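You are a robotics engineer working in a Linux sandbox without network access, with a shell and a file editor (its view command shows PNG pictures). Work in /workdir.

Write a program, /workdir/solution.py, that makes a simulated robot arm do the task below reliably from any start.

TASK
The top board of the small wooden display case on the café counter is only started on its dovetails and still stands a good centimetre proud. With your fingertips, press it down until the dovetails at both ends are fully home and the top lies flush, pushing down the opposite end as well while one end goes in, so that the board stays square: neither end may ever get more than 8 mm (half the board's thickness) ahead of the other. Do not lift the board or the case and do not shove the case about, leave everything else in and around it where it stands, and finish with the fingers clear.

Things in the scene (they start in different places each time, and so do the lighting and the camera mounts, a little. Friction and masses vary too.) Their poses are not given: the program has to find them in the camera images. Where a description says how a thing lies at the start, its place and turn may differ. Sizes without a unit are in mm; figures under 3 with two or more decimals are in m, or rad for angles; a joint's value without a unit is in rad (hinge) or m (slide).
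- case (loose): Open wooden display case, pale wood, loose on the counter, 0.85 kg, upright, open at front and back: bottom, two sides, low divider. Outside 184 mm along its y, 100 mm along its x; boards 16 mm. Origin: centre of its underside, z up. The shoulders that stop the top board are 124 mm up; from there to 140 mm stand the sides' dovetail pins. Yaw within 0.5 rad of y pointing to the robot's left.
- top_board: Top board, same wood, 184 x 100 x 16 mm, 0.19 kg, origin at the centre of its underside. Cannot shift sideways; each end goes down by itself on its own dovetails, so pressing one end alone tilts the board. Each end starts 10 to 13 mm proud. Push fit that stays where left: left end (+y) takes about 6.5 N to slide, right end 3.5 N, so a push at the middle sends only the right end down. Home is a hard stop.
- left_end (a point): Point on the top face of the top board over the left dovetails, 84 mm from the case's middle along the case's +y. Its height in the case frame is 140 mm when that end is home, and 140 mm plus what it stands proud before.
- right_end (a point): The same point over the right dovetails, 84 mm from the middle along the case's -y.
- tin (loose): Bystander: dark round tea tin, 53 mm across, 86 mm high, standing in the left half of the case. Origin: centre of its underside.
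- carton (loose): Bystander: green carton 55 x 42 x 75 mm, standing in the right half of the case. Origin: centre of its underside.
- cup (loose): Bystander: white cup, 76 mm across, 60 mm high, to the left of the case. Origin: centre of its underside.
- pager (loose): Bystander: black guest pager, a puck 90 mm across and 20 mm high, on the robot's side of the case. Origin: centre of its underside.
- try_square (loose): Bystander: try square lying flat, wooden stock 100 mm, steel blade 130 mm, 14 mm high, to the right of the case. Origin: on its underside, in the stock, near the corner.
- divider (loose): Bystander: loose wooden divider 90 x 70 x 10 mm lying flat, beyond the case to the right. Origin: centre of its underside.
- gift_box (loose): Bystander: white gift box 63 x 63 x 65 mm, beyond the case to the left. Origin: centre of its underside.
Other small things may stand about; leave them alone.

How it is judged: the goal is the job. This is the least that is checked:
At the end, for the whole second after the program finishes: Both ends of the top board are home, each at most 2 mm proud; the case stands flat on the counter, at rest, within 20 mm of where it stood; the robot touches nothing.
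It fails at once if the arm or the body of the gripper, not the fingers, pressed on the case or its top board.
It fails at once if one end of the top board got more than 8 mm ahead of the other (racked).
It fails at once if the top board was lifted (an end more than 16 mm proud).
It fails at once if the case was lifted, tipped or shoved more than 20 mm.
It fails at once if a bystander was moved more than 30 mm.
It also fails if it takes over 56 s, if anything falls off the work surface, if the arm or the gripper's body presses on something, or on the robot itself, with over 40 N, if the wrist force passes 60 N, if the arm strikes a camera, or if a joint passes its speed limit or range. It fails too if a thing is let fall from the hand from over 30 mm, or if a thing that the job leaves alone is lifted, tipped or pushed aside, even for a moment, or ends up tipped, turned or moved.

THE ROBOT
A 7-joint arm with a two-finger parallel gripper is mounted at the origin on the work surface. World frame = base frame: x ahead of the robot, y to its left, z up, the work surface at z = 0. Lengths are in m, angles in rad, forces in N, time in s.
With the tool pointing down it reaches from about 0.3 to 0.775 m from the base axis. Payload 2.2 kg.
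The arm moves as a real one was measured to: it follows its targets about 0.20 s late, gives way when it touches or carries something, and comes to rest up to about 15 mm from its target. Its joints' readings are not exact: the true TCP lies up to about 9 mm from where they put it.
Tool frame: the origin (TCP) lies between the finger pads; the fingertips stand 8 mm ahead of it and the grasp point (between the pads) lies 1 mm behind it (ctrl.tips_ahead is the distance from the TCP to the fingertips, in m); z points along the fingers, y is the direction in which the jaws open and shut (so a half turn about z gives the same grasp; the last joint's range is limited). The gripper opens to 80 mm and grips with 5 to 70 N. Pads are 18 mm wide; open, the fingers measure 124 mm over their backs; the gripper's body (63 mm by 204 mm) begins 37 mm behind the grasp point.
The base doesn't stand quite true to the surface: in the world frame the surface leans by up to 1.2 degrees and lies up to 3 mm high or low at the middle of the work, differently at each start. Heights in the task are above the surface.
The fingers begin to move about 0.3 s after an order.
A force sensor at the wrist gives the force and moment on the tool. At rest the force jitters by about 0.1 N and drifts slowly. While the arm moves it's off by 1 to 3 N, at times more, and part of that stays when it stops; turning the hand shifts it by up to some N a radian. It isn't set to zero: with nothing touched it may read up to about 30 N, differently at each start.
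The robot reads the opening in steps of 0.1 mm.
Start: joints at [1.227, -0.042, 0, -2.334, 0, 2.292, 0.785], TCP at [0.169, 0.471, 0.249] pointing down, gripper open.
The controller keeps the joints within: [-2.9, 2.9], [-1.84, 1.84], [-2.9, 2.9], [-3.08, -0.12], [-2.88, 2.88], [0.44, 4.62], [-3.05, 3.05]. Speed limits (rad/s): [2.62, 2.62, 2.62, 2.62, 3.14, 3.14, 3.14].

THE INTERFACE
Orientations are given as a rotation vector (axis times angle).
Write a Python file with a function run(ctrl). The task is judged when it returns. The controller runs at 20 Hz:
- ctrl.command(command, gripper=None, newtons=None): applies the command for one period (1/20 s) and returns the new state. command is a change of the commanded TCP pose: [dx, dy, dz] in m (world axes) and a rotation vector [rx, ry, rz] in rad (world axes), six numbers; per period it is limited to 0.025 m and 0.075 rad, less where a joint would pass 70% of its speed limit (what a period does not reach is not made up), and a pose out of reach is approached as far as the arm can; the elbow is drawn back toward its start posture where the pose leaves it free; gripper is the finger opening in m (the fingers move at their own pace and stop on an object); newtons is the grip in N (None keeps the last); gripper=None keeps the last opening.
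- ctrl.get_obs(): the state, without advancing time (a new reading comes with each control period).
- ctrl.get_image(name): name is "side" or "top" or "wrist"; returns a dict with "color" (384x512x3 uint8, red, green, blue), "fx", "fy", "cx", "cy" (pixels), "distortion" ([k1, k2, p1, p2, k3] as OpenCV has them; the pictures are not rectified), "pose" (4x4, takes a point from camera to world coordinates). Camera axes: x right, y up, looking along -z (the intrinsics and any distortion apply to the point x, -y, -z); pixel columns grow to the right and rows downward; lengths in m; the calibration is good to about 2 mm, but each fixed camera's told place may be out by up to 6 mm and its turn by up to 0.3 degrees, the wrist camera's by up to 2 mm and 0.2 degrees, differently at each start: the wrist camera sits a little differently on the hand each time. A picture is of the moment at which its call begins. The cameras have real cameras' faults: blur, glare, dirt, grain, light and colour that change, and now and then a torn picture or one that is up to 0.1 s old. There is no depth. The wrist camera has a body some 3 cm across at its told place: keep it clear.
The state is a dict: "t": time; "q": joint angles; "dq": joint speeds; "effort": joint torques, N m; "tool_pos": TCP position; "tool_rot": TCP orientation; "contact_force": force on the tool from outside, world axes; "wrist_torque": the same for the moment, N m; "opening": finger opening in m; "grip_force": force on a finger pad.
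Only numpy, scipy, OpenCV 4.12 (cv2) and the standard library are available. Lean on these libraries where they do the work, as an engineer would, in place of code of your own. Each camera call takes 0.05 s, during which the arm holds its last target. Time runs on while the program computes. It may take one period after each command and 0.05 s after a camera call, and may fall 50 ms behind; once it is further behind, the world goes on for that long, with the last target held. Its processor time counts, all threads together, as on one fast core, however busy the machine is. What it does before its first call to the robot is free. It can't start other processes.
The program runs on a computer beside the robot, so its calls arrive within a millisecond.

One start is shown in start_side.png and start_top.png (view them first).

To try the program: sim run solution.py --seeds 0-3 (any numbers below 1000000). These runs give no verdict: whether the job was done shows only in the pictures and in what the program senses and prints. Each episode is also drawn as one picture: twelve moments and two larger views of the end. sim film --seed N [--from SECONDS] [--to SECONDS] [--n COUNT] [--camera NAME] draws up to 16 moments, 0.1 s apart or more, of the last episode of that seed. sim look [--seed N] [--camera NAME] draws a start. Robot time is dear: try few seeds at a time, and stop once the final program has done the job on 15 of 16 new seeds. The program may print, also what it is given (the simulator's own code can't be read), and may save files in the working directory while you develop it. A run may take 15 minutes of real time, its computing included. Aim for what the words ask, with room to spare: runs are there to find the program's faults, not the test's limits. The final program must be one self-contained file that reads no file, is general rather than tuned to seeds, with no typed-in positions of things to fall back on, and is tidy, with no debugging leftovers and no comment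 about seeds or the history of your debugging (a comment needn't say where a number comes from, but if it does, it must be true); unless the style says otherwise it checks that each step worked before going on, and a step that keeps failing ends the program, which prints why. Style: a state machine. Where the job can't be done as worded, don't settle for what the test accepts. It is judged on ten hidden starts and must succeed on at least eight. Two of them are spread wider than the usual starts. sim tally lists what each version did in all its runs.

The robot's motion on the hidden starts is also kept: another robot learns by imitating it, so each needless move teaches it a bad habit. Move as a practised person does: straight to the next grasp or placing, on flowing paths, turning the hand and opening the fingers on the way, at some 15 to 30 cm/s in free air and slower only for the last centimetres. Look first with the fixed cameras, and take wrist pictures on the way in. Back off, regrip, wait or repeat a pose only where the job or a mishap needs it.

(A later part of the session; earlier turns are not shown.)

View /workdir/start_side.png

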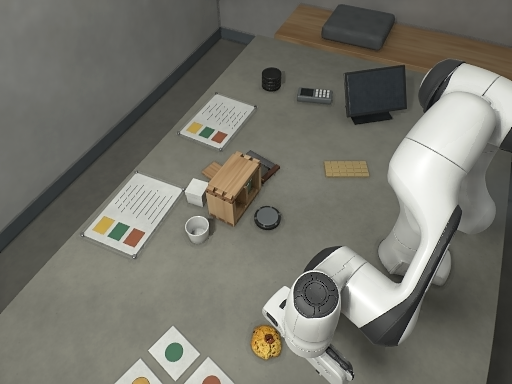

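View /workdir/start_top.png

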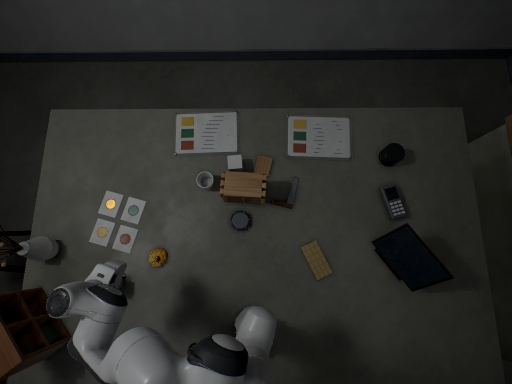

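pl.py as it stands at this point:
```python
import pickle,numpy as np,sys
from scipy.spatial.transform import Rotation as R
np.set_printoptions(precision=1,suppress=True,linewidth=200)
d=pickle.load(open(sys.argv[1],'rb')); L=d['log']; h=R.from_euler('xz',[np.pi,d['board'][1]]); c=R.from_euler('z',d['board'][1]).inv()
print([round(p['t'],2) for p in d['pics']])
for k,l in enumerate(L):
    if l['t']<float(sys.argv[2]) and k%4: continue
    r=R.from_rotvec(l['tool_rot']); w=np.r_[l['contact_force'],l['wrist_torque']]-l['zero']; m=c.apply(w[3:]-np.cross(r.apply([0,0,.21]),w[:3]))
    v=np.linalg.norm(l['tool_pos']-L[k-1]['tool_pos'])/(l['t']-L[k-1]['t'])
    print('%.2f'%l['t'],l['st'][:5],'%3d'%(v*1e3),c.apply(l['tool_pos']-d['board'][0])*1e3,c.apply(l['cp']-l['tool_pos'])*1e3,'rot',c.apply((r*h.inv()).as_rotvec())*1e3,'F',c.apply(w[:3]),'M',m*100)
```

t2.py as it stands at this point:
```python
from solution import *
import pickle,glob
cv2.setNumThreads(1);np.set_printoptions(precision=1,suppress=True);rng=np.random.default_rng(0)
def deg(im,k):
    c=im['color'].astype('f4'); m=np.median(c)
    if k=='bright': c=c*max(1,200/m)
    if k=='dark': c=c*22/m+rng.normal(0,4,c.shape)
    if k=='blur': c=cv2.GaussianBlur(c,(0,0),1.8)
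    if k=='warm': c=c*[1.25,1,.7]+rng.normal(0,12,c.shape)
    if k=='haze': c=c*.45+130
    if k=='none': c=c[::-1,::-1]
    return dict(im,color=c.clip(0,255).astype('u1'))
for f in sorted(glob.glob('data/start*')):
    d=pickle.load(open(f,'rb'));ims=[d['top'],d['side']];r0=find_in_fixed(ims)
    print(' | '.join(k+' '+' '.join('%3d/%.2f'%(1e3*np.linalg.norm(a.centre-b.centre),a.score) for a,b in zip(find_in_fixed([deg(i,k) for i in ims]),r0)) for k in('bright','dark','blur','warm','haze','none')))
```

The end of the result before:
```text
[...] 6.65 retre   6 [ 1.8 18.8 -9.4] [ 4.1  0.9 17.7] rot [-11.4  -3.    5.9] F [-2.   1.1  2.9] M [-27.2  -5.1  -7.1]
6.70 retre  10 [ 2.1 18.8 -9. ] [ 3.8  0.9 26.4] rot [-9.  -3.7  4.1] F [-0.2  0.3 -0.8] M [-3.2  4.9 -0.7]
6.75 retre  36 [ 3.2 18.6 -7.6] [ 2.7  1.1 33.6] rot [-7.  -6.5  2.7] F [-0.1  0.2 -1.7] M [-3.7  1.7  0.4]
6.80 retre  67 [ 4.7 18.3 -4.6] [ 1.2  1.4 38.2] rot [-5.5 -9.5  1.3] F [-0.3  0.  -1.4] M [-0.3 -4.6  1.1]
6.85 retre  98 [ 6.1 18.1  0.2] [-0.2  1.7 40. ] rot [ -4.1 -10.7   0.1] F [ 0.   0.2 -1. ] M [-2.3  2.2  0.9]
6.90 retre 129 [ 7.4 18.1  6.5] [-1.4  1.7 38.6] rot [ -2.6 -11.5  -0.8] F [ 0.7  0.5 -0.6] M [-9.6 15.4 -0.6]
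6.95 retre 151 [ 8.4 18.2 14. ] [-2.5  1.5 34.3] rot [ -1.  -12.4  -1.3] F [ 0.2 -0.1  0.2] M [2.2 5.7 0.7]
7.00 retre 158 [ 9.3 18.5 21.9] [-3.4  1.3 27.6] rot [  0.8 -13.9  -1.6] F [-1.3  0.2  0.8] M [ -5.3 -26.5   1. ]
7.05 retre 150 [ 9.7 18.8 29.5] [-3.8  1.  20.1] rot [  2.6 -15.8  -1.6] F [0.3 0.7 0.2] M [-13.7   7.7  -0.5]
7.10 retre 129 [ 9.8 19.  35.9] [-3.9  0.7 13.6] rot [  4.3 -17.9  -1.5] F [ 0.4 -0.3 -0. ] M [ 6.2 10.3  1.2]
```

```bash
cd /workdir; cat solution.py; python3 -m pyflakes solution.py 2>&1 | head; awk 'length>100' solution.py
```

```text
"""Press the top board of a dovetailed case home, keeping it square.

The open hand comes down with one fingertip on either half of the board and is held
level, so that both ends are driven in together. At the hard stop the load is shared
out between the fingertips, which seats both ends, and the hand is lifted clear.

States: LOCATE -> APPROACH (-> LOOK) -> TOUCH -> PRESS -> SEAT -> RETREAT.
"""
from collections import deque, namedtuple
from functools import cache

import cv2
import numpy as np
from numpy.lib.stride_tricks import sliding_window_view
from scipy.interpolate import BPoly
from scipy.spatial.transform import Rotation

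# The top board (m, N).
HALF_WIDTH, HALF_LENGTH, THICKNESS = 0.050, 0.092, 0.016
TAIL_PITCH, TAIL_HALF_WIDTH = 0.0333, 0.011
START_HEIGHT = 0.1515           # of its top face, midway in the range it may stand proud
FIRST_STOP_TRAVEL = 0.006       # least travel of the hand before one end can be home
MIN_TRAVEL, MAX_TRAVEL = 0.008, 0.020   # and its range with both ends home
HAND_OFFSET = 0.018             # toward the left end, which is the tighter fit

# The robot (s, m).
PERIOD, LAG = 0.05, 0.20
MAX_STEP, MAX_TURN = 0.024, 0.07
OPENING = 0.080
SENSOR_TO_TIPS = 0.21           # lever from the point the wrist moment refers to
YIELD_RADIUS = 0.25             # the hand gives way sideways about a point this far up
UP = np.array([0.0, 0.0, 1.0])

# Free motion (m, s).
CRUISE_SPEED, ACCELERATION, BRAKING_RATE = 0.30, 0.7, 1.6
TOUCH_SPEED, REST_SPEED = 0.028, 0.002
ARCH_HEIGHT = 0.39              # of the approach curve's control points over the case
STANDOFF, CLEARANCE = 0.012, 0.06
HEIGHT_DOUBT = 0.015            # how far off the board's height may be, unseen by the wrist
TRIM_RATE = 2.0                 # share of the tracking error removed per second

# Pressing (N, m, s, rad).
TOUCH_FORCE, STOP_FORCE, BUMP_FORCE, ABORT_FORCE = 3.0, 16.0, 20.0, 45.0
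SEAT_FORCES = (25.0, 35.0)      # the second only if the board stops short
PRESS_GAIN, SIDE_GAIN = 0.004, 0.005    # speed per newton
ROLL_GAIN = 0.05                # turning speed per newton metre
LEVEL_RATE = 5.0                # share of the hand's tilt removed per second
MAX_ROLL = 0.06
UNLOADED_RISE = 0.008           # of the target above the board when the load is gone
BALANCED = 0.018                # centre of pressure this near the middle: both tips bear

# Vision.
CLEAR_EDGE = 0.2                # step in log brightness or warmth across two cells
FAIR_SCORE = 0.38               # outline score that will do if a second picture agrees
SURE_SCORE = 0.58               # and one that will do by itself
SEARCH_REACHES = (0.1, 0.1, 0.3, 0.6)
MAX_FIXES = 5

Board = namedtuple("Board", "centre yaw score")    # centre of the top face


class StepFailed(Exception):
    """A step of the job could not be done; the message says why."""


# ----------------------------------------------------------------------------- vision

def project(picture, points):
    """Pixel coordinates of world points (..., 3)."""
    pose = picture["pose"]
    local = (points - pose[:3, 3]) @ pose[:3, :3]
    x, y = -local[..., 0] / local[..., 2], local[..., 1] / local[..., 2]
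    k1, k2, p1, p2, k3 = picture["distortion"]
    r2 = x * x + y * y
    radial = 1 + r2 * (k1 + r2 * (k2 + r2 * k3))
    u = x * radial + 2 * p1 * x * y + p2 * (r2 + 2 * x * x)
    v = y * radial + 2 * p2 * x * y + p1 * (r2 + 2 * y * y)
    return np.stack([picture["fx"] * u + picture["cx"], picture["fy"] * v + picture["cy"]], -1)


def features(picture, blur):
    """Log brightness and warmth (log red over blue): steps in them do not vary with the light."""
    colour = cv2.GaussianBlur(picture["color"].astype(np.float32), (0, 0), blur)
    to_features = np.array([[0.5, 0.5, 0.0], [1.0, 0.0, -1.0]], np.float32)
    return cv2.transform(cv2.log(colour + 6.0), to_features)


def plan_view(picture, layers, centre, half_cells, cell):
    """The layers resampled on a level square about `centre`; rows run along x, columns along y."""
    ticks = np.arange(-half_cells, half_cells + 1) * cell
    x, y = np.meshgrid(ticks, ticks, indexing="ij")
    pixels = project(picture, centre + np.stack([x, y, np.zeros_like(x)], -1))
    return cv2.remap(layers, pixels.astype(np.float32), None, cv2.INTER_LINEAR,
                     borderMode=cv2.BORDER_REPLICATE)


@cache
def outline_template(cell):
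    """Cells on the board's outline, tails included, as indices into the edge layers.

    Rows and columns count from the board's middle; the layer is the direction into the board.
    """
    shoulder = HALF_LENGTH - THICKNESS
    points = []
    for side in (0, 1):
        out = 2 * side - 1
        points += [(side, out * HALF_WIDTH, y) for y in np.linspace(-0.072, 0.072, 19)]
        for x in np.linspace(-0.048, 0.048, 25):
            on_tail = abs(x - round(x / TAIL_PITCH) * TAIL_PITCH) < TAIL_HALF_WIDTH
            points.append((2 + side, x, out * (HALF_LENGTH if on_tail else shoulder)))
        points += [(side, tail * TAIL_PITCH + out * TAIL_HALF_WIDTH, end * (shoulder + along))
                   for tail in (-1, 0, 1) for end in (-1, 1) for along in (0.004, 0.010)]
    return np.round(np.array(points) / [1, cell, cell]).astype(int).T


def edge_layers(view):
    """How clearly the view turns brighter or warmer toward +x, -x, +y and -y (0 to 1)."""
    layers = []
    for dx, dy in ((0, 1), (1, 0)):
        brighter, warmer = cv2.split(cv2.Sobel(view, -1, dx, dy, ksize=3, scale=0.25 / CLEAR_EDGE))
        layers += [np.maximum(brighter, warmer), -np.minimum(brighter, warmer)]
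    return np.tanh(np.maximum(layers, 0))


def match_outline(picture, layers, cell, centre, reach, yaws):
    """Best fit of the outline at the height of `centre` and within `reach` of it."""
    layer, rows, columns = outline_template(cell)
    rows, columns = rows - rows.min() + 1, columns - columns.min() + 1
    margin = round(reach / cell)
    size = np.array([columns.max(), rows.max()]) + 2 + 2 * margin
    half = round(np.hypot(*size) / 2)
    view = plan_view(picture, layers, centre, half, cell)
    fits = []
    for yaw in yaws:
        warp = cv2.getRotationMatrix2D((half, half), -np.degrees(yaw), 1.0)
        warp[:, 2] += (size - 1) / 2 - half
        edges = edge_layers(cv2.warpAffine(view, warp, tuple(size)))
        windows = sliding_window_view(edges, (2 * margin + 1,) * 2, axis=(1, 2))
        _, score, _, (column, row) = cv2.minMaxLoc(windows[layer, rows, columns].mean(0))
        shift = np.array([row - margin, column - margin, 0]) * cell
        fits.append(Board(centre + Rotation.from_rotvec(yaw * UP).apply(shift), yaw, score))
    return best(fits)


def best(fits):
    return max(fits, key=lambda fit: fit.score)


def wood_patch(views):
    """Middle of the largest patch of wood within the arm's reach, at the board's height."""
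    cell, half = 0.010, 85
    base = START_HEIGHT * UP
    ticks = np.arange(-half, half + 1) * cell
    x, y = np.meshgrid(ticks, ticks, indexing="ij")
    radius = np.hypot(x, y)
    workspace = (radius > 0.3) & (radius < 0.8) & (x > 0.5 * radius)
    woods = []
    for picture, layers in views:
        warmth = plan_view(picture, layers, base, half, cell)[..., 1]
        woods.append(np.clip((warmth - np.median(warmth[workspace])) / 0.3, 0, 1))
    wood = np.min(woods, 0) + np.mean(woods, 0)
    wood = cv2.GaussianBlur(wood, (0, 0), HALF_WIDTH / cell) * workspace
    peak = np.unravel_index(wood.argmax(), wood.shape)
    return base + [x[peak], y[peak], 0.0]


def find_in_fixed(pictures, reach):
    """One fit per fixed camera, each searched for on its own around the patch of wood."""
    views = [(picture, features(picture, 0.6)) for picture in pictures]
    patch = wood_patch(views)
    fits = []
    for view in views:
        fit = match_outline(*view, 0.004, patch, reach, np.linspace(-1.2, 1.2, 37))
        fits.append(match_outline(*view, 0.003, fit.centre, 0.012,
                                  fit.yaw + np.linspace(-0.06, 0.06, 7)))
    return fits


def find_in_wrist(picture, guess):
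    """The fit near `guess`, height included, in the frame that the joint readings give."""
    view = picture, features(picture, 1.5)
    sight = guess.centre - picture["pose"][:3, 3]
    sight /= -sight[2]
    fit = best(match_outline(*view, 0.003, guess.centre + depth * sight, 0.036, [guess.yaw])
               for depth in np.linspace(-0.018, 0.018, 5))
    fit = match_outline(*view, 0.002, fit.centre, 0.008, fit.yaw + np.linspace(-0.06, 0.06, 7))
    return best(match_outline(*view, 0.002, fit.centre + depth * sight, 0.004, [fit.yaw])
                for depth in np.linspace(-0.006, 0.006, 5))


def agree(one, other, distance):
    return np.linalg.norm(one.centre - other.centre) < distance and abs(one.yaw - other.yaw) < 0.12


def consensus(fits):
    return Board(*(np.median(values, axis=0) for values in zip(*fits)))


# ----------------------------------------------------------------------------- motion

def limited(vector, length):
    return vector * min(1.0, length / max(np.linalg.norm(vector), 1e-12))


def ease(share):
    share = np.clip(share, 0.0, 1.0)
    return share * share * (3 - 2 * share)


class Arm:
    """Keeps the commanded pose and the latest readings, and trims out tracking errors."""

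    def __init__(self, ctrl):
        self.ctrl = ctrl
        self.history = deque(maxlen=8)
        self.wishes = deque(maxlen=12)
        self.read(ctrl.get_obs())
        self.target_pos, self.target_rot = self.pos.copy(), self.rot
        self.trim_pos, self.trim_rot = np.zeros(3), np.zeros(3)
        self.zero = self.raw_wrench

    def read(self, obs):
        self.time = obs["t"]
        self.pos = np.array(obs["tool_pos"])
        self.rot = Rotation.from_rotvec(obs["tool_rot"])
        self.raw_wrench = np.r_[obs["contact_force"], obs["wrist_torque"]]
        self.history.append(np.r_[self.pos[2], self.raw_wrench])

    def step(self, shift, turn):
        """Change the commanded pose for one period."""
        shift, turn = limited(shift, MAX_STEP), limited(turn, MAX_TURN)
        self.target_pos = self.target_pos + shift
        self.target_rot = Rotation.from_rotvec(turn) * self.target_rot
        self.read(self.ctrl.command(np.r_[shift, turn], gripper=OPENING))

    def command(self, pos, rot):
        self.step(pos - self.target_pos, (rot * self.target_rot.inv()).as_rotvec())

    def follow(self, pos, rot, trim):
        """Head for a pose; with `trim`, also learn how far the arm stays off such poses."""
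        self.wishes.append((self.time, pos))
        if trim:
            _, due = min(self.wishes, key=lambda wish: abs(wish[0] - (self.time - LAG)))
            self.trim_pos[:2] += TRIM_RATE * PERIOD * (due - self.pos)[:2]
            self.trim_rot += TRIM_RATE * PERIOD * self.turn_to(rot)
        self.command(pos + self.trim_pos, Rotation.from_rotvec(self.trim_rot) * rot)

    def turn_to(self, rot):
        return (rot * self.rot.inv()).as_rotvec()

    def tare(self):
        self.zero = np.median(self.history, axis=0)[1:]

    @property
    def force(self):
        return (self.raw_wrench - self.zero)[:3]

    @property
    def roll_moment(self):
        """Moment about the level line that passes between the fingertips."""
        lever = self.rot.apply(SENSOR_TO_TIPS * UP)
        moment = (self.raw_wrench - self.zero)[3:] - np.cross(lever, self.force)
        return moment @ self.roll_axis

    @property
    def roll_axis(self):
        return self.rot.apply([1.0, 0.0, 0.0])

    def sinking_speed(self, periods):
        """Mean downward speed over the last few periods."""
        return (self.history[-1 - periods][0] - self.pos[2]) / (periods * PERIOD)


# ----------------------------------------------------------------------------- the job

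class Job:
    """The state machine: each state is a method that returns the next one, or None."""

    def __init__(self, ctrl):
        self.ctrl = ctrl
        self.arm = Arm(ctrl)
        self.board = None           # best estimate so far
        self.seen_by_both = False   # whether the two fixed cameras agreed on it
        self.fixes = []             # sightings by the wrist camera
        self.wish = None            # where the TCP is wanted, before trimming
        self.touch_height = None    # of the TCP at first contact
        self.free_target = None     # commanded pose at first contact
        self.seat_forces = list(SEAT_FORCES)
        self.outcome = None

    def run(self):
        state = self.locate
        while state:
            try:
                state = state()
            except StepFailed as failure:
                self.outcome = f"Stopped in {state.__name__}: {failure}."
                may_touch = state not in (self.locate, self.look, self.retreat)
                state = self.retreat if may_touch else None
        print(self.outcome)

    # States

    def locate(self):
        """Find the board with the fixed cameras."""
        for attempt, reach in enumerate(SEARCH_REACHES):
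            fits = find_in_fixed([self.ctrl.get_image(name) for name in ("top", "side")], reach)
            if agree(*fits, 0.03) and best(fits).score > FAIR_SCORE:
                self.board, self.seen_by_both = consensus(fits), True
                return self.approach
            if attempt > 0 and best(fits).score > SURE_SCORE:
                self.board = best(fits)
                return self.approach
        raise StepFailed("the fixed cameras do not show the case")

    def approach(self):
        """Swing over the case in one arch, turning the hand and sighting the board on the way."""
        arm = self.arm
        start, start_rot, end = arm.target_pos, arm.target_rot, self.standoff()
        above = np.r_[end[:2], ARCH_HEIGHT]
        points = np.array([start, (start + above) / 2, above, above - 0.08 * UP, end])
        path = BPoly(points[:, None], [0, 1])(np.linspace(0, 1, 200))
        lengths = np.r_[0, np.cumsum(np.linalg.norm(np.diff(path, axis=0), axis=1))]
        done, speed, elapsed = 0.0, 0.0, PERIOD
        correction, rot = np.zeros(3), self.hand_rot()
        while done < lengths[-1]:
            left = lengths[-1] - done
            speed = min(speed + ACCELERATION * elapsed, CRUISE_SPEED,
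                        TOUCH_SPEED + BRAKING_RATE * left)
            done += speed * elapsed
            correction += limited(0.25 * (self.standoff() - end - correction), 0.004)
            self.wish = correction + [np.interp(done, lengths, axis) for axis in path.T]
            rot = Rotation.from_rotvec(0.3 * (self.hand_rot() * rot.inv()).as_rotvec()) * rot
            turn = (rot * start_rot.inv()).as_rotvec() * ease(done / (lengths[-1] - 0.12))
            before = arm.time
            if len(self.fixes) < MAX_FIXES and self.board_in_view():
                self.sight_board()
            arm.follow(self.wish, Rotation.from_rotvec(turn) * start_rot, trim=left < 0.06)
            elapsed = min(arm.time - before, 2 * PERIOD)
            if np.linalg.norm(arm.force) > BUMP_FORCE:
                raise StepFailed("the hand met something on the way")
            if left < 0.04 and not self.sighted():
                return self.look
        return self.touch

    def look(self):
        """The pictures on the way in were no good: look again from a standstill."""
        arm = self.arm
        self.fixes.clear()
        self.glide(self.standoff() + 0.10 * UP)
        for _ in range(10):
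            arm.follow(self.wish, self.hand_rot(), trim=False)
            self.sight_board()
            if self.sighted():
                break
        else:
            if not self.seen_by_both:
                raise StepFailed("no two cameras agree on where the board is")
            self.board = self.board._replace(centre=self.board.centre + HEIGHT_DOUBT * UP)
        self.glide(self.standoff())
        return self.touch

    def touch(self):
        """Come down the last centimetres until a fingertip bears and the hand slows."""
        arm = self.arm
        arm.tare()
        goal, bearing = self.standoff(), 0
        while bearing < 2 or arm.sinking_speed(1) > TOUCH_SPEED / 2:
            if arm.pos[2] < goal[2] - STANDOFF - 2 * HEIGHT_DOUBT:
                raise StepFailed("the fingertips did not meet the board")
            if self.wish[2] < arm.pos[2] - 0.04:
                raise StepFailed("the hand is held up without feeling the board")
            self.wish[:2] += 0.25 * (goal - self.wish)[:2]
            self.wish[2] -= TOUCH_SPEED * PERIOD
            arm.follow(self.wish, self.hand_rot(), trim=True)
            bearing = bearing + 1 if arm.force[2] > TOUCH_FORCE else 0
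        self.touch_height = arm.pos[2]
        self.free_target = (arm.target_pos, arm.target_rot)
        return self.press

    def press(self):
        """Drive both ends down together, the hand held level, until the board stops."""
        arm = self.arm
        deadline = arm.time + 3.5
        while arm.time < deadline:
            self.push()
            stopped = arm.force[2] > STOP_FORCE and arm.sinking_speed(3) < REST_SPEED
            if stopped and self.travel() > FIRST_STOP_TRAVEL:
                return self.seat
        return self.press_harder("the board sticks")

    def seat(self):
        """Roll the hand until both fingertips bear, so that each end is pushed onto its stop."""
        arm = self.arm
        deadline, steady = arm.time + 4.0, 0
        while steady < 4:
            if arm.time > deadline:
                return self.press_harder("the two fingertips do not bear evenly")
            roll = -arm.turn_to(self.hand_rot()) @ arm.roll_axis
            may_roll = roll * np.sign(arm.roll_moment) < MAX_ROLL
            self.push(roll_rate=ROLL_GAIN * arm.roll_moment if may_roll else 0.0)
            load = arm.force[2]
            seated = load > 0.88 * self.seat_forces[0] and abs(arm.roll_moment) < BALANCED * load
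            steady = steady + 1 if seated and arm.sinking_speed(4) < REST_SPEED else 0
        if self.travel() < MIN_TRAVEL:
            return self.press_harder("the board stops short")
        self.outcome = (f"Both ends are home: pressed {self.travel() * 1000:.1f} mm, seated with "
                        f"{load:.0f} N, the hand {np.degrees(roll):+.1f} degrees off level.")
        return self.retreat

    def retreat(self):
        """Take the load off, and the sideways set with it, and lift the fingers clear."""
        arm = self.arm
        start, start_rot, board_height = arm.target_pos, arm.target_rot, arm.pos[2]
        free_pos, free_rot = self.free_target or (start, start_rot)
        sunk = max(board_height - start[2], 0.0)
        rise = sunk + CLEARANCE
        unroll = (free_rot * start_rot.inv()).as_rotvec()
        for share in np.linspace(0, 1, 17)[1:]:
            risen = rise * ease(share)
            released = min(risen / (sunk + UNLOADED_RISE), 1.0)
            arm.command(start + np.r_[released * (free_pos - start)[:2], risen],
                        Rotation.from_rotvec(released * unroll) * start_rot)
        for _ in range(20):
            if arm.pos[2] > board_height + 0.75 * CLEARANCE:
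                return None
            arm.step(np.zeros(3), np.zeros(3))
        raise StepFailed("the fingers did not come clear")

    # Helpers

    def hand_rot(self):
        """Pointing down, the fingers apart along the board."""
        return Rotation.from_euler("xz", [np.pi, self.board.yaw])

    def standoff(self):
        """The TCP position just above the place to press."""
        offset = [0.0, HAND_OFFSET, self.ctrl.tips_ahead + STANDOFF]
        return self.board.centre + Rotation.from_rotvec(self.board.yaw * UP).apply(offset)

    def board_in_view(self):
        """Whether the hand is over the board and high enough for the wrist camera to take it in."""
        offset = self.arm.pos - self.standoff()
        return np.linalg.norm(offset[:2]) < 0.04 and offset[2] > 0.05

    def sight_board(self):
        fit = find_in_wrist(self.ctrl.get_image("wrist"), self.board)
        if fit.score > FAIR_SCORE:
            self.fixes.append(fit)
            if self.sighted():
                self.board = consensus(self.fixes)

    def sighted(self):
        """Whether at least two wrist pictures tell the same story."""
        if not self.fixes:
            return False
        middle = consensus(self.fixes)
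        return sum(agree(fit, middle, 0.006) for fit in self.fixes) >= 2

    def glide(self, goal):
        start = self.wish
        periods = 8 + round(np.linalg.norm(goal - start) / 0.15 / PERIOD)
        for share in np.linspace(0, 1, periods + 1)[1:]:
            self.wish = start + ease(share) * (goal - start)
            self.arm.follow(self.wish, self.hand_rot(), trim=False)

    def travel(self):
        return self.touch_height - self.arm.pos[2]

    def press_harder(self, trouble):
        """Go back to pressing with the next larger force, if there is one."""
        self.seat_forces.pop(0)
        if not self.seat_forces:
            raise StepFailed(f"{trouble} after {self.travel() * 1000:.1f} mm")
        return self.press

    def push(self, roll_rate=None):
        """One period of pushing toward the seating force, the hand level unless told to roll.

        Under load the wrist bends and would shove the case sideways; the target is swung
        about the wrist to take that force off without tilting the hand.
        """
        arm = self.arm
        force = arm.force
        if np.linalg.norm(force) > ABORT_FORCE:
            raise StepFailed("the force grew too large")
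        if self.travel() > MAX_TRAVEL:
            raise StepFailed("the hand went down further than the board can")
        down = np.clip(PRESS_GAIN * (self.seat_forces[0] - force[2]), -TOUCH_SPEED, TOUCH_SPEED)
        velocity = np.r_[limited(SIDE_GAIN * force[:2], TOUCH_SPEED), -down]
        spin = LEVEL_RATE * arm.turn_to(self.hand_rot()) * [1, 1, 0]
        if roll_rate is not None:
            spin += (roll_rate - spin @ arm.roll_axis) * arm.roll_axis
        spin += np.cross(velocity, UP) / YIELD_RADIUS
        arm.step(velocity * PERIOD, spin * PERIOD)


def run(ctrl):
    cv2.setNumThreads(1)
    Job(ctrl).run()
```

```bash
cd /workdir; sed -i "s/# The top board (m, N)\./# The top board (m)./; s/# share of the tracking error removed per second/# 1\/s, at which the tracking error is removed/; s/# share of the hand's tilt removed per second/# 1\/s, at which the hand's tilt is removed/" solution.py
OPENBLAS_NUM_THREADS=1 python3 - <<'E'
from solution import *
import pickle,glob,time
for f in sorted(glob.glob('data/start*'))[-3:]:
    d=pickle.load(open(f,'rb'));t=time.time();print([(b.centre.round(3),round(b.score,2)) for b in find_in_fixed([d['top'],d['side']],.6)],time.time()-t)
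E
sim run solution.py --seeds 1000-1003; sim run solution.py --seeds 1004-1007
```

```text
[(array([0.459, 0.101, 0.152]), 0.9), (array([0.457, 0.106, 0.152]), 0.93)] 2.1504905223846436
[(array([ 0.472, -0.089,  0.152]), 0.7), (array([ 0.477, -0.085,  0.152]), 0.46)] 2.480159044265747
[(array([0.513, 0.23 , 0.152]), 0.87), (array([0.505, 0.228, 0.152]), 0.86)] 1.8125758171081543
seed 1000: ran (8.7 s)
  peaks (forces smoothed over 0.04 s; joint_speed as a share of its limit): {'wrist_N': 26.85, 'joint_speed': 0.23}
  printed:
    Both ends are home: pressed 11.6 mm, seated with 26 N, the hand -1.0 degrees off level.
seed 1001: ran (8.35 s)
  peaks (forces smoothed over 0.04 s; joint_speed as a share of its limit): {'wrist_N': 25.47, 'joint_speed': 0.22}
  printed:
    Both ends are home: pressed 11.5 mm, seated with 25 N, the hand -0.3 degrees off level.
seed 1002: ran (10.25 s)
  peaks (forces smoothed over 0.04 s; joint_speed as a share of its limit): {'wrist_N': 27.21, 'joint_speed': 0.25}
  printed:
    Both ends are home: pressed 11.9 mm, seated with 25 N, the hand -1.1 degrees off level.
seed 1003: ran (9.0 s)
  peaks (forces smoothed over 0.04 s; joint_speed as a share of its limit): {'wrist_N': 25.97, 'joint_speed': 0.23}
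  printed:
    Both ends are home: pressed 12.2 mm, seated with 26 N, the hand -0.6 degrees off level.
seed 1000 drawn, picture: /workdir/pics/film_38_1000.png
seed 1001 drawn, picture: /workdir/pics/film_38_1001.png
seed 1002 drawn, picture: /workdir/pics/film_38_1002.png
seed 1003 drawn, picture: /workdir/pics/film_38_1003.png
4 run
seed 1004: ran (8.8 s)
  peaks (forces smoothed over 0.04 s; joint_speed as a share of its limit): {'wrist_N': 26.73, 'joint_speed': 0.23}
  printed:
    Both ends are home: pressed 12.5 mm, seated with 26 N, the hand -0.6 degrees off level.
seed 1005: ran (7.4 s)
  peaks (forces smoothed over 0.04 s; joint_speed as a share of its limit): {'wrist_N': 23.99, 'joint_speed': 0.17}
  printed:
    Both ends are home: pressed 13.0 mm, seated with 23 N, the hand +0.4 degrees off level.
seed 1006: ran (7.8 s)
  peaks (forces smoothed over 0.04 s; joint_speed as a share of its limit): {'wrist_N': 28.12, 'joint_speed': 0.25}
  printed:
    Both ends are home: pressed 13.4 mm, seated with 28 N, the hand +0.9 degrees off level.
seed 1007: ran (8.2 s)
  peaks (forces smoothed over 0.04 s; joint_speed as a share of its limit): {'wrist_N': 25.39, 'joint_speed': 0.19}
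  printed:
    Both ends are home: pressed 12.8 mm, seated with 24 N, the hand -0.5 degrees off level.
seed 1004 drawn, picture: /workdir/pics/film_42_1004.png
seed 1005 drawn, picture: /workdir/pics/film_42_1005.png
seed 1006 drawn, picture: /workdir/pics/film_42_1006.png
seed 1007 drawn, picture: /workdir/pics/film_42_1007.png
4 run
```

```bash
cd /workdir; cat solution.py wrap.txt > dev.py; sim run dev.py --seeds 1002 | tee out.txt;  python3 pl.py $(grep -m1 -o 'data/.*pkl' out.txt) 4.6 | grep -E "press|seat" | awk 'NR%2'
cat > ends.py <<'E'
import cv2,numpy as np,glob,sys
ims=[]
for s in range(int(sys.argv[1]),int(sys.argv[2])+1):
    f=sorted(glob.glob('pics/film_*_%d.png'%s),key=lambda f:int(f.split('_')[1]))[-1]; c=cv2.resize(cv2.imread(f)[675:,:600],(480,360),interpolation=cv2.INTER_AREA)
    ims.append(cv2.putText(c,str(s),(380,20),0,.7,(0,255,255),2))
cv2.imwrite('m.png',np.vstack([np.hstack(ims[i:i+4]) for i in range(0,len(ims),4)]))
E
python3 ends.py 1000 1007
```

View /workdir/m.png

```text
seed 1002: ran (10.3 s)
  peaks (forces smoothed over 0.04 s; joint_speed as a share of its limit): {'wrist_N': 27.25, 'joint_speed': 0.25}
  printed:
    Both ends are home: pressed 11.9 mm, seated with 25 N, the hand -1.1 degrees off level.
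    data/run_1799218060859044.pkl
    states [('approach', 0.15), ('touch', 3.55), ('press', 4.5), ('seat', 5.45), ('retreat', 8.1)]
     fix [ 421.5 -103.4  160.5] -0.153 0.9
     fix [ 423.  -103.2  163.5] -0.153 0.9
     fix [ 420.3 -103.   162. ] -0.153 0.88
     fix [ 420.2 -103.8  159. ] -0.153 0.88
     fix [ 420.9 -103.3  161.2] -0.153 0.87
    travel 11.9 touch-vs-vision -5.3 xy err [ 0.3 -0. ] slip [-0.8  0.8] slideF 16.0 Fz 27.6 side 4.2 rot slide [-1.4 -1.2  1.5] seat [-18.8   1.2  -7.1] rack~2.9 mm
seed 1002 drawn, picture: /workdir/pics/film_43_1002.png
1 run
4.60 press  12 [ 0.2 17.9  1.2] [ -1.1  -0.2 -12.1] rot [ 2.1 -2.6 -2.2] F [-1.3 -0.2  4.2] M [-14.    3.2  -6.3]
4.70 press   0 [ 0.2 17.9  0.8] [ -2.1  -0.3 -14.5] rot [ 2.9 -3.  -2.1] F [-2.2  0.1  7.4] M [ 1.5  3.5 -3.9]
4.80 press   2 [ 0.2 17.9  0.6] [ -3.2  -0.4 -17.2] rot [ 3.2 -3.  -2.1] F [-2.1 -0.3  8.5] M [16.4  2.  -3.6]
4.90 press   8 [ 0.1 18.  -0.1] [ -4.   -0.4 -19.3] rot [ 2.6 -2.4 -2. ] F [-0.4  0.2  8.2] M [10.6 17.5 -8.6]
5.00 press  16 [ 0.1 18.1 -1.6] [ -4.3  -0.5 -20.6] rot [ 1.6 -1.5 -1.8] F [-0.2  0.4  8.8] M [  5.9  12.4 -13.2]
5.10 press  22 [ 0.1 18.2 -3.7] [ -4.4  -0.5 -21.3] rot [ 0.5 -0.4 -1.7] F [-0.5  0.2  9.2] M [ 10.9   2.3 -12.9]
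5.20 press  26 [ 0.1 18.3 -6.3] [ -4.8  -0.5 -21.5] rot [-0.6  0.8 -1.9] F [-0.5 -0.3  9.4] M [19.1  2.7 -6.3]
5.30 press   1 [ 0.2 18.3 -7.3] [ -6.   -0.8 -23.2] rot [-1.3  1.2 -1.6] F [-3.9  0.7 16.6] M [-68.1  13.7 -20.6]
5.40 press   0 [ 0.1 18.4 -7.3] [ -7.9  -0.5 -26. ] rot [-1.4  1.2 -1.5] F [-3.6  0.2 16.2] M [-70.6   6.7 -16.6]
5.50 seat   0 [ 0.1 18.4 -7.4] [ -9.5  -0.4 -28.8] rot [-1.6  1.4 -1.4] F [-3.2  0.  17.6] M [-76.4   6.8 -13.9]
5.60 seat   2 [-0.  18.4 -7.6] [-10.9  -0.4 -31.3] rot [-1.8  1.8 -1.3] F [-2.3  0.1 18.8] M [-85.8   7.8 -10.9]
5.70 seat   6 [-0.1 18.5 -8.1] [-11.9  -0.4 -33.3] rot [-2.2  2.3 -1. ] F [-1.5  0.  19. ] M [-93.2   9.8  -7.3]
5.80 seat   0 [-0.  18.5 -8.2] [-13.2  -0.4 -34.7] rot [-2.4  2.3 -0.8] F [-3.7 -0.2 23.2] M [-109.7    8.9  -16.7]
5.90 seat   0 [-0.1 18.5 -8.3] [-14.9  -0.5 -35.4] rot [-2.5  2.3 -0.8] F [-3.  -0.4 23.3] M [-109.5   10.2  -14.3]
6.00 seat   0 [-0.1 18.5 -8.3] [-16.3  -0.7 -36. ] rot [-2.6  2.4 -0.7] F [-2.4 -0.6 23.5] M [-111.     9.5  -11.2]
6.10 seat   1 [-0.2 18.5 -8.3] [-17.4  -1.  -36.6] rot [-3.4  2.6  0.5] F [-2.  -0.5 23.8] M [-103.7   12.6  -11.7]
6.20 seat   3 [-0.4 18.5 -8.5] [-18.1  -1.3 -36.7] rot [-7.3  3.2  4.4] F [-0.9 -0.3 23.6] M [-99.4  10.9  -7.5]
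6.30 seat   3 [-0.5 18.6 -8.8] [-18.4  -1.4 -37. ] rot [-13.3   4.1   6.7] F [-0.2  0.2 23.5] M [-105.    12.7   -6.7]
6.40 seat   1 [-0.6 18.7 -9.1] [-18.4  -1.3 -37.5] rot [-18.8   4.7   7.4] F [ 0.9 -0.6 23.3] M [-9.3  9.4  1.1]
6.50 seat   0 [-0.6 18.7 -9.1] [-18.   -1.6 -38.2] rot [-20.3   4.6   7.4] F [ 0.2 -0.6 23.3] M [57.4  8.5  5.2]
6.60 seat   0 [-0.6 18.7 -9.1] [-18.1  -1.9 -38.8] rot [-20.8   4.3   7.3] F [-1.2 -0.2 24.9] M [72.1  5.8  8.6]
6.70 seat   0 [-0.6 18.7 -9.1] [-18.9  -1.9 -38.4] rot [-20.9   3.7   7.4] F [-2.4  0.1 27.3] M [76.7  9.1  9.5]
6.80 seat   0 [-0.6 18.7 -9.1] [-20.   -1.9 -37.5] rot [-20.9   3.6   7.4] F [-2.1  0.2 27.5] M [81.5 14.3  8.3]
6.90 seat   0 [-0.6 18.7 -9.1] [-21.1  -1.7 -36.5] rot [-21.    3.7   7.4] F [-2.   0.4 27.6] M [85.6 10.2  7.6]
7.00 seat   0 [-0.6 18.7 -9.1] [-22.1  -1.6 -35.5] rot [-21.1   3.7   7.4] F [-1.9  0.5 27.6] M [87.7  7.3  8. ]
7.10 seat   0 [-0.6 18.7 -9.1] [-23.   -1.4 -34.6] rot [-21.2   3.7   7.5] F [-1.1  0.7 26.8] M [91.2 10.6  5.8]
7.20 seat   0 [-0.6 18.7 -9.1] [-23.4  -1.1 -34. ] rot [-21.3   3.7   7.5] F [-0.4  0.7 26. ] M [93.9 10.6  4.8]
7.30 seat   0 [-0.6 18.7 -9.1] [-23.5  -0.7 -33.7] rot [-21.2   3.6   7.2] F [-0.1  0.6 25.3] M [86.4  7.4  7.9]
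7.40 seat   0 [-0.7 18.7 -9.1] [-23.5  -0.5 -33.6] rot [-20.2   3.7   6.9] F [ 0.4  0.3 24.5] M [37.3  3.9 15.5]
7.50 seat   0 [-0.7 18.7 -9.1] [-23.3  -0.3 -33.9] rot [-19.1   3.7   7. ] F [ 0.5  0.5 24. ] M [-33.9   1.6   8.2]
7.60 seat   0 [-0.7 18.7 -9.1] [-23.    0.  -34.4] rot [-18.6   3.7   7. ] F [ 0.9  0.6 24. ] M [-56.1   6.2   6.2]
7.70 seat   0 [-0.6 18.7 -9.1] [-22.7   0.2 -34.7] rot [-18.7   3.2   7.1] F [-0.3  0.4 25.5] M [-52.5   7.9   6. ]
7.80 seat   0 [-0.6 18.7 -9.1] [-22.8   0.4 -34.4] rot [-18.7   1.9   7.1] F [-0.6  0.3 25.8] M [-51.6   5.8   6.1]
7.90 seat   0 [-0.7 18.7 -9.1] [-23.    0.6 -34.1] rot [-18.7   0.1   7.1] F [-0.2 -0.1 25.6] M [-44.3   7.5   6.9]
8.00 seat   0 [-0.7 18.7 -9.1] [-23.1   0.5 -34. ] rot [-18.7  -1.    7.1] F [ 0.2 -0.3 25.1] M [-38.3   9.4   7.5]
```

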